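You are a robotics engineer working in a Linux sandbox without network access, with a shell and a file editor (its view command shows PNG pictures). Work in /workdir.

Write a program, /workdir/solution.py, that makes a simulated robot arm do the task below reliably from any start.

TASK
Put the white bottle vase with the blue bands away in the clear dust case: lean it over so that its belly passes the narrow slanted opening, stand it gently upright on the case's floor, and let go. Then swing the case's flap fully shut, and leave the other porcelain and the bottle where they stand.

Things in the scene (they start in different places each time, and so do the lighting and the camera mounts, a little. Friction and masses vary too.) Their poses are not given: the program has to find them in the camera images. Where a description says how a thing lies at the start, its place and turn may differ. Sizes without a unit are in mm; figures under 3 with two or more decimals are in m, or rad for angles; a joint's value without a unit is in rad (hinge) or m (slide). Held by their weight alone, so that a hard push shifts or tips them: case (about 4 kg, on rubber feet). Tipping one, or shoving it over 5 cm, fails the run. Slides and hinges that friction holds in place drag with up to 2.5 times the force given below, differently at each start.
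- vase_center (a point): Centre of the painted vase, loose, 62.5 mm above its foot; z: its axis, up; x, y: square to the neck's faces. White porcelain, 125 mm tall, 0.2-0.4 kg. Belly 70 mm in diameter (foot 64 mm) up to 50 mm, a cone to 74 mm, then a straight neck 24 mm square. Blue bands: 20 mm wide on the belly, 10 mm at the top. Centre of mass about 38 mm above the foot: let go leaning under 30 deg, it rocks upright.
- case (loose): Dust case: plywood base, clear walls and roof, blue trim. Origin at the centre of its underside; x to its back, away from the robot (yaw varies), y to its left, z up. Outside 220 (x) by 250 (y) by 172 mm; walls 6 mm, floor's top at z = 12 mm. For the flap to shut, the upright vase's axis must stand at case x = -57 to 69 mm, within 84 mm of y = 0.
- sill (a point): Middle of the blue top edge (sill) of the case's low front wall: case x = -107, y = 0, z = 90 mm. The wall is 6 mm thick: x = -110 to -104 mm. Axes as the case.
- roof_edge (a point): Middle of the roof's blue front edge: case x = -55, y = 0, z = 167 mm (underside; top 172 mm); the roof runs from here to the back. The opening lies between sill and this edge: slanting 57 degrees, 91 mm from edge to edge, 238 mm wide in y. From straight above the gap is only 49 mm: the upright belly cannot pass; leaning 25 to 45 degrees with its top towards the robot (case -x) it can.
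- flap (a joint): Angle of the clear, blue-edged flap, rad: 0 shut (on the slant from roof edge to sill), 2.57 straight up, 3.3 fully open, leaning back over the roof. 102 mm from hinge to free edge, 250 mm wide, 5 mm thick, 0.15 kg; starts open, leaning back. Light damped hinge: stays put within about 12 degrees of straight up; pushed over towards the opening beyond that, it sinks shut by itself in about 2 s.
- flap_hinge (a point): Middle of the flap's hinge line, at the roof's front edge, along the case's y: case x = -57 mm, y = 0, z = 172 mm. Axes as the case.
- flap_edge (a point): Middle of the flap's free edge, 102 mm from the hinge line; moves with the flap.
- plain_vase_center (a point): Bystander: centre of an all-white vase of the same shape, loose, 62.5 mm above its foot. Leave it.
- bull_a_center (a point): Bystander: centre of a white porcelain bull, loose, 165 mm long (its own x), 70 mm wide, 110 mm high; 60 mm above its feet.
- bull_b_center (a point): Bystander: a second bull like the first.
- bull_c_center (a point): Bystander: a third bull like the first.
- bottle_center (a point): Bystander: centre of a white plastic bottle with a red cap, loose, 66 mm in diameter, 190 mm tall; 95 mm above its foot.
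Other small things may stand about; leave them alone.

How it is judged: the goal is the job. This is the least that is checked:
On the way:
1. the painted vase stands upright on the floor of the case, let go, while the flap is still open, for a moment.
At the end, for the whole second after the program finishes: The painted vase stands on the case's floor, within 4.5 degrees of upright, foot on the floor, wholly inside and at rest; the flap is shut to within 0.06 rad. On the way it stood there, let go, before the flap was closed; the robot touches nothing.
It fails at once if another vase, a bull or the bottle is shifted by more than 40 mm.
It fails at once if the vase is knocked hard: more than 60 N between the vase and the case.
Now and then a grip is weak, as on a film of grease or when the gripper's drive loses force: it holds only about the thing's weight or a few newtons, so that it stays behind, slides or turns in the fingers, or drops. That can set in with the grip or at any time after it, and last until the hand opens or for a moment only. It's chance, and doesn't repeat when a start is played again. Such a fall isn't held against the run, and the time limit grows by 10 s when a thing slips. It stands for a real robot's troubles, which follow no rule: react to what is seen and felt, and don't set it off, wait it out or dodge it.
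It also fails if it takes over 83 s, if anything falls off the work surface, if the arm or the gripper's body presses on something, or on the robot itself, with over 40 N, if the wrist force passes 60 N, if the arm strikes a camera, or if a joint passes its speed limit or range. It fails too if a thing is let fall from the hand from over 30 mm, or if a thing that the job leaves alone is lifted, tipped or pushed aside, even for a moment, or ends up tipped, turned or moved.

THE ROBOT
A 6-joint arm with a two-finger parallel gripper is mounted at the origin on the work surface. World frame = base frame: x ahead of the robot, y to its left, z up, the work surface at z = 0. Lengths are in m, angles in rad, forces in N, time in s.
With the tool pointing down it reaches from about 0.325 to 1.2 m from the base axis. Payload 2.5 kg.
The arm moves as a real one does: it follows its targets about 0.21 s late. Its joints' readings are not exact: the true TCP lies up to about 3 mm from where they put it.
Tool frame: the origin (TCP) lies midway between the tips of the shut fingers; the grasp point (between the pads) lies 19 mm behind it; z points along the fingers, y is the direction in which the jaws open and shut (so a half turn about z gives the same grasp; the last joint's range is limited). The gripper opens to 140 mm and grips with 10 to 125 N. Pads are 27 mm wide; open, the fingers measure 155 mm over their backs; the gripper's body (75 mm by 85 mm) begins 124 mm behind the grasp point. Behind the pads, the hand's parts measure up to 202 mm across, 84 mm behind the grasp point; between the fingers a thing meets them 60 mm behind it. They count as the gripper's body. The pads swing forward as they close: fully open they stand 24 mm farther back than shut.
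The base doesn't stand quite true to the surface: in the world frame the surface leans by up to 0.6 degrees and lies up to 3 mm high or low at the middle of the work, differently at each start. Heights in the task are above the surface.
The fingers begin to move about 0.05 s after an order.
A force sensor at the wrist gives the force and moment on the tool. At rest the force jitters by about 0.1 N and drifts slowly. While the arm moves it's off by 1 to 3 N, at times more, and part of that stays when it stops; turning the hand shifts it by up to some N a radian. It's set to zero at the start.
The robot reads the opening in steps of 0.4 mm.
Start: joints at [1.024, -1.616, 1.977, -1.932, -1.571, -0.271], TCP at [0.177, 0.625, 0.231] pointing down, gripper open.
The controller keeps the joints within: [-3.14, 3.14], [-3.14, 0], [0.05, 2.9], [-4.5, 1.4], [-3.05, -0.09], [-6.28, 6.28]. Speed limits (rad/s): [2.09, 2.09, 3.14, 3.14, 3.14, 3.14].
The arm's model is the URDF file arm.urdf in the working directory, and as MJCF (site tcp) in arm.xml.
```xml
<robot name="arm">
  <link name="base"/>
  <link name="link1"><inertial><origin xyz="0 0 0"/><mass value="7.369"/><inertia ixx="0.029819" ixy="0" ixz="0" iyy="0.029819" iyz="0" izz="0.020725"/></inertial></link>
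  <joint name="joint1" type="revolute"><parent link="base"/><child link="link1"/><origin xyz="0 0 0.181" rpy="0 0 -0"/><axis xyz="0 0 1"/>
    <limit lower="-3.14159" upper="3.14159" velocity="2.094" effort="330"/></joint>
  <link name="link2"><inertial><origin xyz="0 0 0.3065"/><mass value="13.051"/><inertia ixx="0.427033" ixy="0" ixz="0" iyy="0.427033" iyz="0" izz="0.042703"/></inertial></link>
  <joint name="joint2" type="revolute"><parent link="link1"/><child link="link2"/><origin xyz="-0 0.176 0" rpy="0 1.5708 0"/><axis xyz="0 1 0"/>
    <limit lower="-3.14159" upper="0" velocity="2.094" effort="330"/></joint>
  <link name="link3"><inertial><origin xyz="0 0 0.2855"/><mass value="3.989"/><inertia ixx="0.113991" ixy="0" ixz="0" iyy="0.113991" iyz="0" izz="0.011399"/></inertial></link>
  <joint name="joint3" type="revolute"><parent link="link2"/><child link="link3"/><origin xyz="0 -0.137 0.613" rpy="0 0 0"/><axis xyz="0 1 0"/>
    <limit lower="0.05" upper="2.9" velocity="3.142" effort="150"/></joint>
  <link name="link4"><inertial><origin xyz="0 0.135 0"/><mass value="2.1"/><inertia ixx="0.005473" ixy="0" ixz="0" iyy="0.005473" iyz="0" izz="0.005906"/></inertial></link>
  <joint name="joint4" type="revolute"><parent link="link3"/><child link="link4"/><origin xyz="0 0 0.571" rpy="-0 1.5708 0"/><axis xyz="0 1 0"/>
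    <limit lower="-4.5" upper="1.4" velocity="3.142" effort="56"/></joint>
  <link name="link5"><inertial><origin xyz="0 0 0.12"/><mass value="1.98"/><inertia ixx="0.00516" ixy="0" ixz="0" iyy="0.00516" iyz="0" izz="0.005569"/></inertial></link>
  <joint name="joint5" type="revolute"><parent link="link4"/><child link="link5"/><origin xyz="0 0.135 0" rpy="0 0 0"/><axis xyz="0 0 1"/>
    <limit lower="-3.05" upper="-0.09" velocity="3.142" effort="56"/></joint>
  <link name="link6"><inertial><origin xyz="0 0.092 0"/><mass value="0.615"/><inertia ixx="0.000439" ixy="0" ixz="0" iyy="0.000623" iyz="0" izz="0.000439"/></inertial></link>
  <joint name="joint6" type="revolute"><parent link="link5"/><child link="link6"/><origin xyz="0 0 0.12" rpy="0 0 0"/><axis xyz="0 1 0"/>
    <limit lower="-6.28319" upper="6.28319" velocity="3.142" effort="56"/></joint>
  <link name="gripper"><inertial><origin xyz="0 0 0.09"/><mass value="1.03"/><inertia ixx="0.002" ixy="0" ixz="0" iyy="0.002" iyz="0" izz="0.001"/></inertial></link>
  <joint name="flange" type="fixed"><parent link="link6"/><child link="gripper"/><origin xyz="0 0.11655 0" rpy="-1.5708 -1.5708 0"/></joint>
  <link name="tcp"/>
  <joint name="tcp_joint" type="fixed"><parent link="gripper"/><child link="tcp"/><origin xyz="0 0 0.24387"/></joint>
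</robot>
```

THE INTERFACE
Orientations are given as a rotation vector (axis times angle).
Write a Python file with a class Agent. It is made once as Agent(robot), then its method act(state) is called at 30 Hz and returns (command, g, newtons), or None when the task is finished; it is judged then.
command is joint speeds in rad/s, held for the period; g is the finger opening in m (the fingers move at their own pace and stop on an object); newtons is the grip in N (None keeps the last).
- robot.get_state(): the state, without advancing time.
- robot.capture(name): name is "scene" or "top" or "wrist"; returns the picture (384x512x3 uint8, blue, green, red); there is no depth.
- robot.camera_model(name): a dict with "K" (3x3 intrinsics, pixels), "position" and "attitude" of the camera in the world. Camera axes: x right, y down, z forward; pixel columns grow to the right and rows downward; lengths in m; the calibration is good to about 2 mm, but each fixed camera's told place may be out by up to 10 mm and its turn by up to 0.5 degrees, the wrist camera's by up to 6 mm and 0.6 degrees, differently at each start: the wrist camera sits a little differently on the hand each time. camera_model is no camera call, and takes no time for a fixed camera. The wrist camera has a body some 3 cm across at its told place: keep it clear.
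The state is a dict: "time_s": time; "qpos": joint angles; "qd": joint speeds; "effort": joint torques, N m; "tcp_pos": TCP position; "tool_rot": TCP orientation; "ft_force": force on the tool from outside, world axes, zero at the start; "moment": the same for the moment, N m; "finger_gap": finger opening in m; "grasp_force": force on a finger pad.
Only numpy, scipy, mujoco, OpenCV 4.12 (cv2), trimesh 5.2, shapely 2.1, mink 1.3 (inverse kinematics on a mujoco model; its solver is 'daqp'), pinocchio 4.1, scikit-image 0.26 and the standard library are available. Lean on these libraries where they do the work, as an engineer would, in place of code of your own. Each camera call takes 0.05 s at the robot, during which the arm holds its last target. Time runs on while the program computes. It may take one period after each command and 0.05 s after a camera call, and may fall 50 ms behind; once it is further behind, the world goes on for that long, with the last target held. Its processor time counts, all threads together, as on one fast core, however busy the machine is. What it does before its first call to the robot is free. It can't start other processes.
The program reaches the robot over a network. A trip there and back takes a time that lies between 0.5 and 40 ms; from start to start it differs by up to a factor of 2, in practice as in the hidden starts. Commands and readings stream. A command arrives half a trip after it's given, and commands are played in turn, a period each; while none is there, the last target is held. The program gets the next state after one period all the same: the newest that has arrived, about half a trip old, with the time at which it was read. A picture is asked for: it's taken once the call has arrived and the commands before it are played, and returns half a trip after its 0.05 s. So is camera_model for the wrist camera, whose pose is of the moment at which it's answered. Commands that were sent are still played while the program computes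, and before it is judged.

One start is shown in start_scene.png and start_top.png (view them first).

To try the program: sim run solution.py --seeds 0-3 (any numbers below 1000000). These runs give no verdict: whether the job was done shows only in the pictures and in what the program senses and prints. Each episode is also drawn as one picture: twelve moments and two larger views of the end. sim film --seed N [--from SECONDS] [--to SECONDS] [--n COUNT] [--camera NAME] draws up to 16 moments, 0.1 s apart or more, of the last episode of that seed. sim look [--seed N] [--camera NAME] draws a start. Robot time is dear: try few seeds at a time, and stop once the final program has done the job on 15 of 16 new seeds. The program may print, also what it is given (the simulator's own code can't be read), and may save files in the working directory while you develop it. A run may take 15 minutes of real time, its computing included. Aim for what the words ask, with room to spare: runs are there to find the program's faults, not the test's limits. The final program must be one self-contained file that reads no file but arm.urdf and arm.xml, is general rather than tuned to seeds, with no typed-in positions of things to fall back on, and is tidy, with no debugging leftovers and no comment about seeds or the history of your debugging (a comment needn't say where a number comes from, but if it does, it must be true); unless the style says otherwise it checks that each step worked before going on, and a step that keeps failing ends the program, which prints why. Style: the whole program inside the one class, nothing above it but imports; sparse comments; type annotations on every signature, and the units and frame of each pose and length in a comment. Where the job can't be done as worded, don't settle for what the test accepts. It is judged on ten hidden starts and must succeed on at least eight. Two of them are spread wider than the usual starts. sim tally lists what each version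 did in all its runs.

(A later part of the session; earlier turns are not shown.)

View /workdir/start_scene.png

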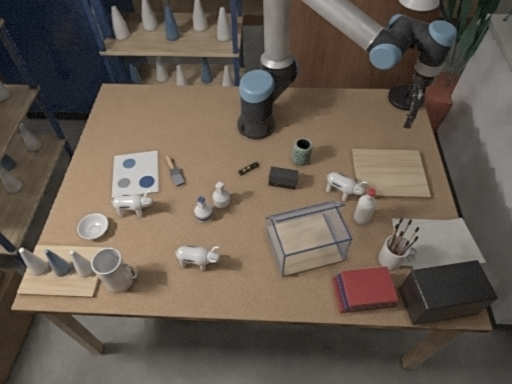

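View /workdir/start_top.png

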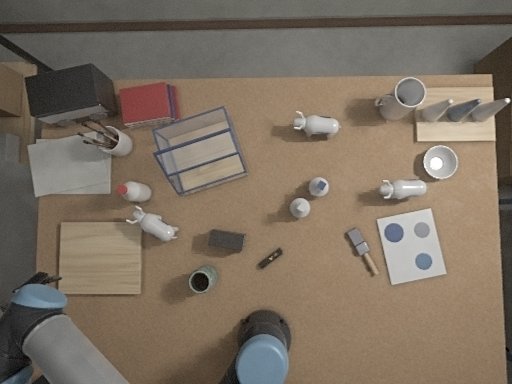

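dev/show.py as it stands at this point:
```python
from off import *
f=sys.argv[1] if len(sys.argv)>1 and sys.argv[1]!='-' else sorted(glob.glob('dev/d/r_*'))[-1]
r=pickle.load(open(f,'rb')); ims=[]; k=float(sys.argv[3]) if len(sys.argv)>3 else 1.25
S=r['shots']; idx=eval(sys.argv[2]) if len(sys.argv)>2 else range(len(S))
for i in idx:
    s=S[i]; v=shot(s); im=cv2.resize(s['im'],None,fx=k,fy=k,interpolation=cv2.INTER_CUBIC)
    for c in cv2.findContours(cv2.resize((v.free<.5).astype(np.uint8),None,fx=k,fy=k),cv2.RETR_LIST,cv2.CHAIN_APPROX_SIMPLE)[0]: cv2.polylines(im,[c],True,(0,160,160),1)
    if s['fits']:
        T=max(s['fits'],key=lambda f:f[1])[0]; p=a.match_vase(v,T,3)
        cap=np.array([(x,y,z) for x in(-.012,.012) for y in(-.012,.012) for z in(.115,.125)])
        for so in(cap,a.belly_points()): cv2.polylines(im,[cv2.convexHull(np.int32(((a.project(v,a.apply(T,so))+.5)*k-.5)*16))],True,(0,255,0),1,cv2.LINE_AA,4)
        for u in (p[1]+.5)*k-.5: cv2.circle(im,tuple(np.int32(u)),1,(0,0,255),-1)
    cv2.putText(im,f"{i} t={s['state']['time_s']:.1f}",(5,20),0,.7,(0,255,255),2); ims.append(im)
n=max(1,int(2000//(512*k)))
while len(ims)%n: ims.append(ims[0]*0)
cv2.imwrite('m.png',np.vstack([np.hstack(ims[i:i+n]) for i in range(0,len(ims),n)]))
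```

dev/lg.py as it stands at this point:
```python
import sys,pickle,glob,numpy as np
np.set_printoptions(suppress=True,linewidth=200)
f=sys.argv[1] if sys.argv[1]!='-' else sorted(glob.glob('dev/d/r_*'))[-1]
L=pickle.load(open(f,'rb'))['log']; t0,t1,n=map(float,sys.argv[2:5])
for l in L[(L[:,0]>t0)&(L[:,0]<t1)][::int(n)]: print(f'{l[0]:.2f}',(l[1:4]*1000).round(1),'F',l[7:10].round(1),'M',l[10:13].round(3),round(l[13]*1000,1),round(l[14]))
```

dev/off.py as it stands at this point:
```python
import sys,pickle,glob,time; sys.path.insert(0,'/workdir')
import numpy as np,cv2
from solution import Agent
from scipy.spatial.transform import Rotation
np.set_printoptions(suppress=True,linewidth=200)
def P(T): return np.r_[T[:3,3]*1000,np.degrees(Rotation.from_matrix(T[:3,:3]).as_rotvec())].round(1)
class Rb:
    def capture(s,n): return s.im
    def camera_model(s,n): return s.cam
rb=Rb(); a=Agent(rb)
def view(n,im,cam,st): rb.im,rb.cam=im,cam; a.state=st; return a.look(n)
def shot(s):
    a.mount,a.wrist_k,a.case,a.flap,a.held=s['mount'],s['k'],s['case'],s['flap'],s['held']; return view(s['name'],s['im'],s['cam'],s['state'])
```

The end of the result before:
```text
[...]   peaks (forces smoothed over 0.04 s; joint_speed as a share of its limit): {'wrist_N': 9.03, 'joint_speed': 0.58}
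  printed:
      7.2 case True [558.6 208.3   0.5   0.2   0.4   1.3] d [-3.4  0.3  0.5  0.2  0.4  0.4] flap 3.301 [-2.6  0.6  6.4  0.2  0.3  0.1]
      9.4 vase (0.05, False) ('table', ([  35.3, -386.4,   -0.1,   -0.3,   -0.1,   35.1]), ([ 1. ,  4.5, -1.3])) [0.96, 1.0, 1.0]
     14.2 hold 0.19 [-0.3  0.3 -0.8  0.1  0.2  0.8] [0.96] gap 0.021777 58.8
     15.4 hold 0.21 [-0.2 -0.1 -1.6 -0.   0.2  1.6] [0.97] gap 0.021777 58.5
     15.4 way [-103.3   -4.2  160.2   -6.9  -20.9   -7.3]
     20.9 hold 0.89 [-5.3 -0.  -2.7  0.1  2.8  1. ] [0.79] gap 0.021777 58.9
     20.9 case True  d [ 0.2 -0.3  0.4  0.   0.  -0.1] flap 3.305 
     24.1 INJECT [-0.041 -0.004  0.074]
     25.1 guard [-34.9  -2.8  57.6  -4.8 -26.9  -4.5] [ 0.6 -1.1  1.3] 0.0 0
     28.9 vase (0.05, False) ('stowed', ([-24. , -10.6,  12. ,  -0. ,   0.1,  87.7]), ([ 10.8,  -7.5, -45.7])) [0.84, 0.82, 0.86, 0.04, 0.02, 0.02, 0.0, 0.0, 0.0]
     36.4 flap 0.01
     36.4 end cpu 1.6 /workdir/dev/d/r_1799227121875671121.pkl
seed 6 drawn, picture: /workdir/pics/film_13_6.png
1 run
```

```bash
cd /workdir; python3 dev/show.py dev/d/r_1799227049377043133.pkl 'range(5,len(S))' 0.97;python3 dev/lg.py dev/d/r_1799227049377043133.pkl 12.4 15.5 4; cp m.png m2.png; python3 dev/show.py dev/d/r_1799227121875671121.pkl '[9,10]' 1.9
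```

View /workdir/m2.png

View /workdir/m.png

```text
12.43 [ 434.6 -150.1  112.9] F [ 0.5 -0.5  0.1] M [ 0.596  0.72  -0.028] 50.0 0
12.57 [ 437.7 -152.4  104.6] F [ 0.6 -0.5 -0. ] M [ 0.604  0.731 -0.017] 50.0 0
12.70 [ 440.6 -154.7   96.4] F [ 0.6 -0.3 -0.1] M [ 0.607  0.735 -0.019] 50.0 0
12.83 [ 443.1 -156.6   89.4] F [ 0.9 -0.5 -0.2] M [ 0.612  0.728 -0.008] 50.0 0
12.97 [ 444.6 -157.8   85.1] F [ 0.6 -0.7 -0.2] M [ 0.606  0.722 -0.022] 50.0 0
13.10 [ 445.2 -158.2   83.5] F [ 0.5 -0.3 -0.1] M [ 0.598  0.742 -0.016] 50.0 0
13.23 [ 445.4 -158.3   83. ] F [ 0.4 -0.5 -0. ] M [ 0.599  0.734 -0.025] 50.0 0
13.37 [ 445.5 -158.4   82.9] F [ 0.7 -0.5  0. ] M [ 0.59   0.728 -0.02 ] 50.0 0
13.50 [ 445.5 -158.4   82.9] F [-3.2 -1.8  5.2] M [ 0.16   0.488 -0.161] 23.6 6
13.63 [ 445.7 -158.6   83.2] F [ 0.3 -0.8  2.3] M [ 0.365  0.419 -0.048] 21.8 60
13.77 [ 445.7 -158.5   83.1] F [ 0.6 -0.6  0.1] M [ 0.599  0.586 -0.02 ] 23.2 25
13.90 [ 445.5 -158.4   82.9] F [ 0.6 -0.3 -0. ] M [ 0.608  0.734 -0.023] 33.6 0
14.03 [ 445.5 -158.4   82.9] F [ 0.6 -0.5  0.1] M [ 0.6    0.73  -0.017] 50.0 0
14.17 [ 445.5 -158.4   82.9] F [ 0.6 -0.4  0.1] M [ 0.607  0.728 -0.023] 50.0 0
14.30 [ 445.  -158.1   84. ] F [ 0.9 -0.5 -0.4] M [ 0.595  0.722 -0.023] 50.0 0
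14.43 [ 443.4 -156.7   88.6] F [ 1.2 -0.7 -0.3] M [ 0.599  0.738 -0.014] 50.0 0
14.57 [ 440.4 -154.3   97.3] F [ 0.9 -0.6 -0.1] M [ 0.609  0.736 -0.014] 50.0 0
14.70 [ 436.6 -151.3  108.1] F [ 0.6 -0.3  0.1] M [ 0.585  0.727 -0.03 ] 50.0 0
14.83 [ 432.6 -148.   119.5] F [ 0.6 -0.9  0.5] M [ 0.605  0.73  -0.016] 50.0 0
14.97 [ 428.4 -144.7  131.2] F [ 0.9 -0.3  0.2] M [ 0.605  0.729 -0.013] 50.0 0
15.10 [ 424.3 -141.3  142.8] F [ 0.6  0.2 -0. ] M [ 0.591  0.748 -0.017] 50.0 0
15.23 [ 420.5 -138.3  153.4] F [-0.1 -0.5  0.5] M [ 0.604  0.736 -0.016] 50.0 0
15.37 [ 417.9 -136.2  160.5] F [ 0.7 -0.4  0.4] M [ 0.595  0.721 -0.016] 50.0 0
```

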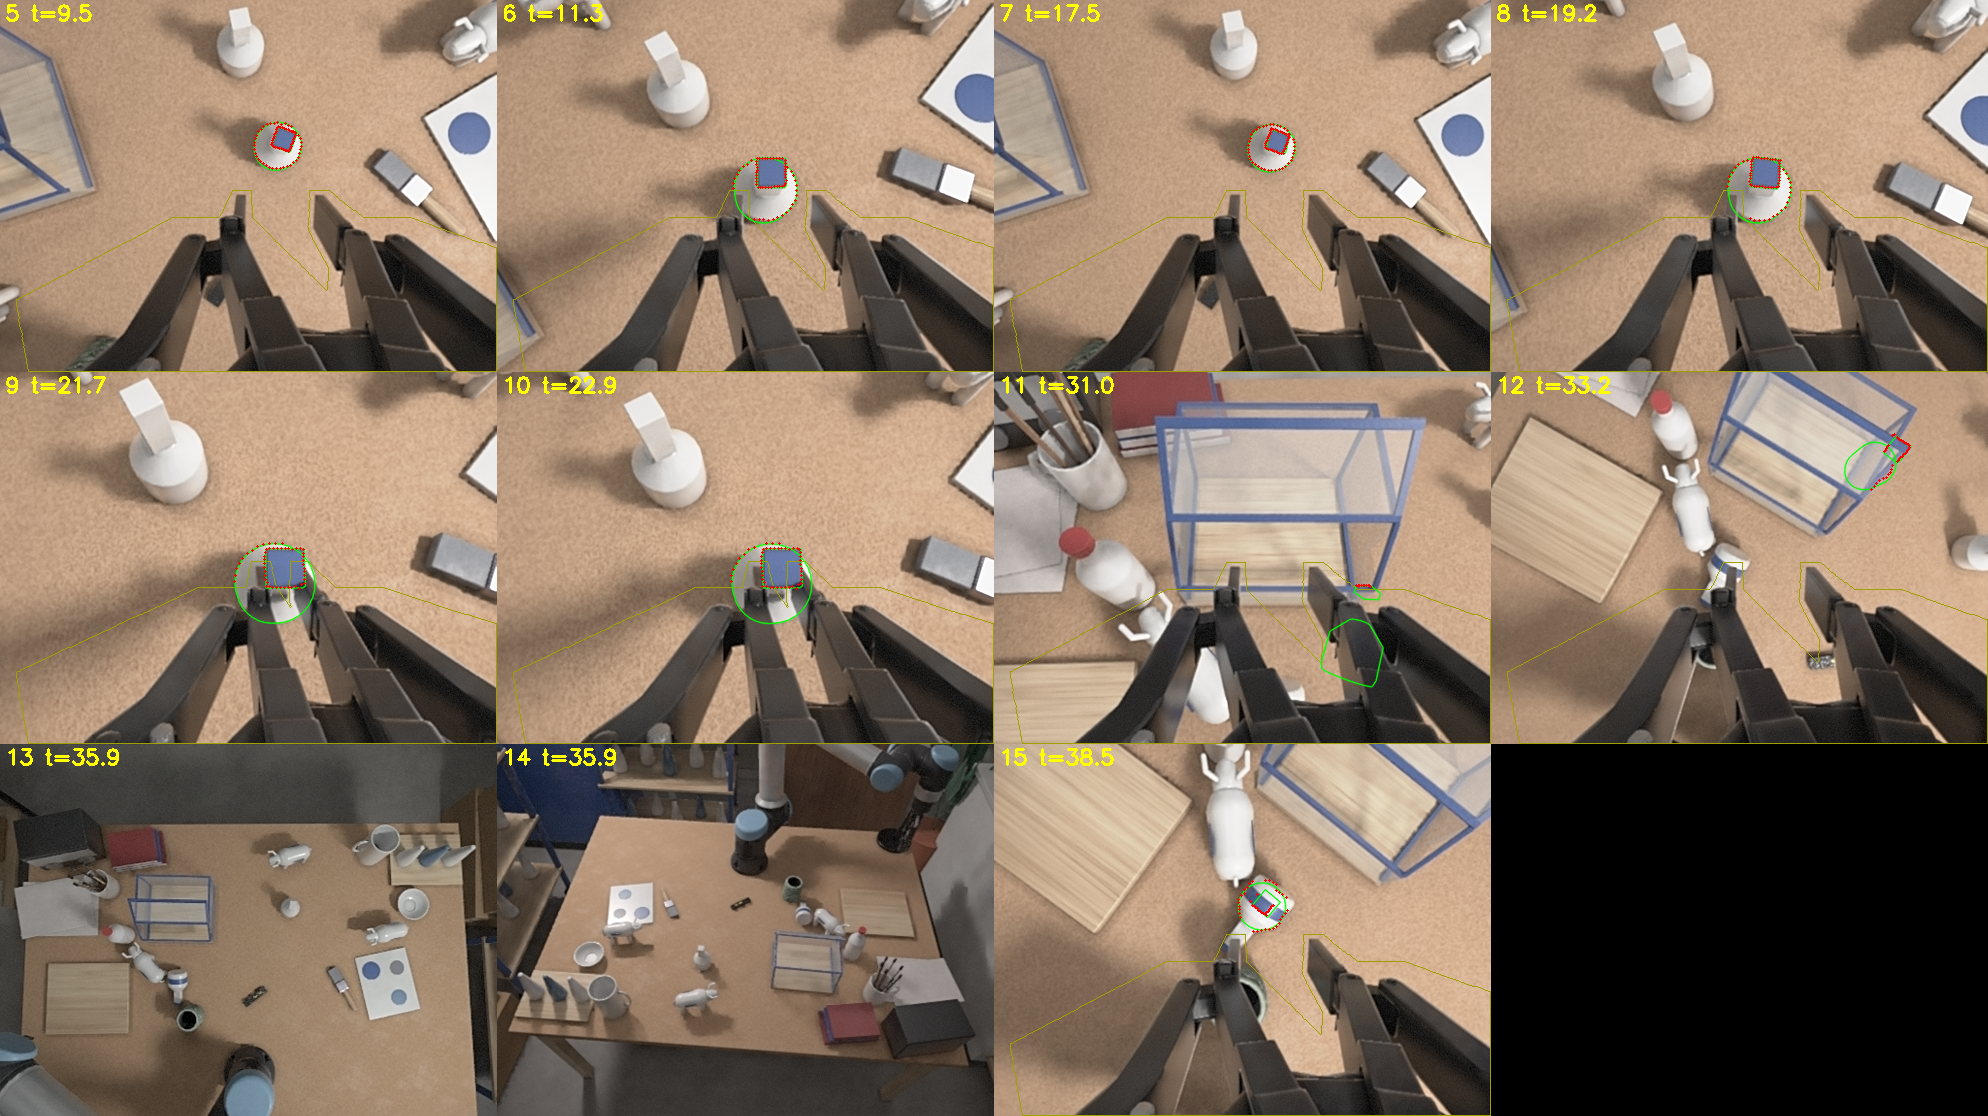

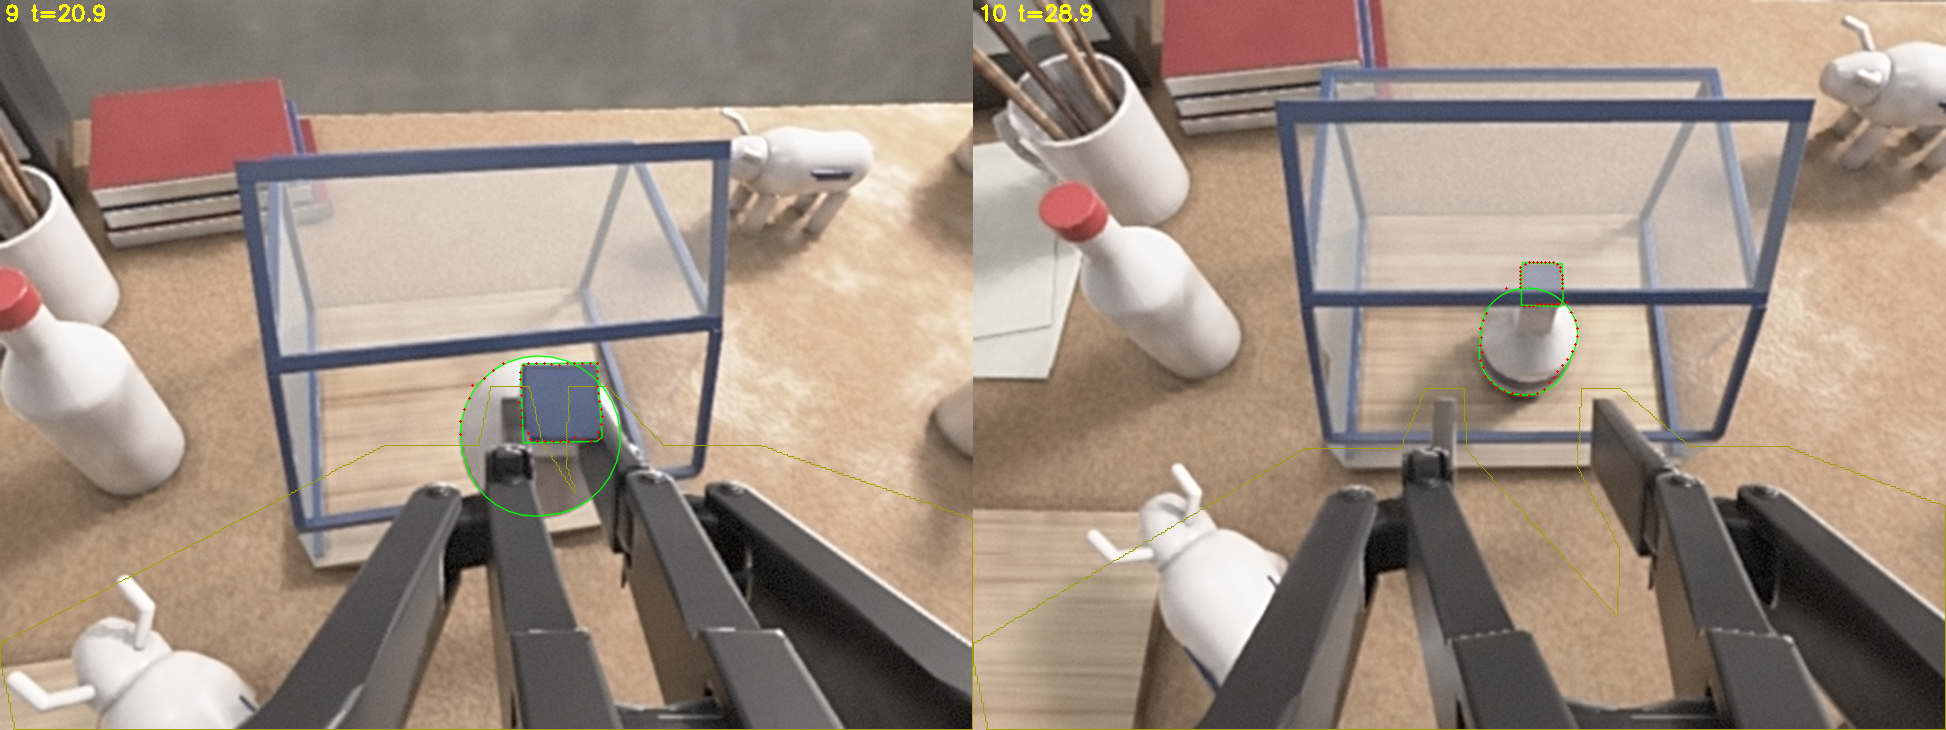

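```bash
cd /workdir; cat > dev/t7.py <<'E'
from off import *
ims=[]
r=pickle.load(open('dev/d/r_1799227121875671121.pkl','rb')); S=r['shots']; L=r['log']; i=np.argmax(np.linalg.norm(L[:,7:10],axis=1)); print('peak',L[i,0],L[i,7:10])
for s in S[7:10]:
    v=shot(s); T=max(s['fits'],key=lambda f:f[1])[0]
    k=6; c=np.array([230,170]); im=cv2.resize(s['im'][c[1]:c[1]+110,c[0]:c[0]+110],None,fx=k,fy=k,interpolation=cv2.INTER_CUBIC); im0=im.copy()
    p=a.match_vase(v,T,3); cap=np.array([(x,y,z) for x in(-.012,.012) for y in(-.012,.012) for z in(.115,.125)])
    for so in(cap,a.belly_points()): cv2.polylines(im,[cv2.convexHull(np.int32(((a.project(v,a.apply(T,so))-c+.5)*k-.5)*16))],True,(0,255,0),1,cv2.LINE_AA,4)
    for u in (p[1]-c+.5)*k-.5: cv2.circle(im,tuple(np.int32(u)),2,(0,0,255),-1)
    ims.append(np.vstack([im0,im]))
cv2.imwrite('m.png',np.hstack(ims))
S=pickle.load(open('dev/d/r_1799227049377043133.pkl','rb'))['shots']
for i in(13,14,15):
    v=shot(S[i]); print(i,[(round(float(s),2),a.place_of(T),T[:3,3].round(3),T[:3,2].round(1)) for s,T in a.search_vase(v,a.case,.75,True)])
E
python3 dev/t7.py; python3 dev/lg.py dev/d/r_1799227121875671121.pkl 21 24.4 5
```

View /workdir/m.png

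```text
peak 32.1417 [ 7.55410008 -1.12873939  6.91476254]
13 [(0.57, 'table', array([0.344, 0.252, 0.   ]), array([ 0., -0.,  1.])), (0.42, 'perched', array([0.58 , 0.137, 0.087]), array([ 0.2, -0. ,  1. ])), (0.38, 'inside', array([0.61 , 0.142, 0.011]), array([ 0., -0.,  1.])), (0.37, 'inside', array([0.627, 0.343, 0.012]), array([ 0., -0.,  1.]))]
14 [(0.19, 'lying', array([0.423, 0.232, 0.035]), array([-1. ,  0.2,  0. ])), (0.18, 'lying', array([ 0.489, -0.405,  0.03 ]), array([-0.9, -0.5, -0. ])), (0.17, 'table', array([ 0.431, -0.435, -0.005]), array([ 0., -0.,  1.])), (0.16, 'lying', array([0.425, 0.274, 0.035]), array([-1. , -0.1,  0. ]))]
15 [(0.57, 'table', array([0.334, 0.265, 0.   ]), array([ 0., -0.,  1.])), (0.49, 'lying', array([0.708, 0.033, 0.033]), array([-0.6,  0.8,  0. ])), (0.37, 'lying', array([0.409, 0.386, 0.036]), array([-0.5, -0.8, -0. ])), (0.36, 'lying', array([0.528, 0.515, 0.037]), array([-0., -1., -0.]))]
21.02 [421.6 213.  240.6] F [ 0.4 -1.4 -1.7] M [0.5   2.449 0.012] 21.8 59
21.18 [421.6 213.  240.6] F [ 0.3 -1.5 -1.8] M [0.499 2.457 0.013] 21.8 59
21.35 [421.7 213.  241.2] F [ 0.5 -1.2 -1.6] M [0.492 2.448 0.017] 21.8 59
21.52 [422.3 213.  242.1] F [ 0.6 -1.1 -1.5] M [0.491 2.475 0.004] 21.8 59
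21.68 [423.3 213.2 239.8] F [ 0.6 -1.  -1.6] M [0.492 2.544 0.015] 21.8 59
21.85 [424.3 213.4 233.9] F [ 0.7 -1.  -1.2] M [0.512 2.633 0.013] 21.8 59
22.02 [425.4 213.6 227.6] F [ 0.5 -1.1 -1.6] M [0.513 2.71  0.014] 21.8 59
22.18 [426.8 213.8 221.4] F [ 0.3 -1.2 -1.4] M [0.501 2.758 0.004] 21.8 59
22.35 [428.4 214.  214.9] F [-0.4 -1.3 -1.6] M [0.508 2.817 0.008] 21.8 59
22.52 [430.4 214.1 208.5] F [ 0.4 -0.8 -1.5] M [0.52  2.858 0.007] 21.8 59
22.68 [432.9 214.1 202.2] F [ 0.1 -0.7 -2.2] M [ 0.507  2.908 -0.011] 21.8 59
22.85 [435.7 214.4 195.7] F [ 0.4 -1.1 -1.8] M [0.508 2.948 0.001] 21.8 59
23.02 [439.3 214.6 188.9] F [ 0.4 -0.9 -1.5] M [ 0.495  2.991 -0.005] 21.8 59
23.18 [443.5 214.7 182.3] F [ 0.  -1.6 -1.7] M [ 0.496  2.981 -0.003] 21.8 59
23.35 [447.9 214.8 175.3] F [-0.1 -1.2 -1.4] M [ 0.494  2.981 -0.009] 21.8 59
23.52 [452.4 215.  168.2] F [ 0.3 -1.4 -1.8] M [0.506 2.999 0.   ] 21.8 59
23.68 [457.  214.9 161.6] F [ 0.2 -1.4 -1.3] M [0.5   3.009 0.002] 21.8 59
23.85 [462.8 214.8 155.8] F [ 0.2 -1.  -1.6] M [0.498 2.984 0.01 ] 21.8 59
24.02 [468.5 214.3 151.1] F [ 1.1 -0.7 -1.7] M [0.457 2.94  0.012] 21.8 59
24.18 [473.4 213.8 146.2] F [ 0.3 -1.3  1.2] M [ 0.252  1.986 -0.002] 30.7 0
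24.35 [477.8 213.2 141.6] F [ 0.6 -1.2  1.4] M [0.216 1.945 0.008] 32.1 0
```

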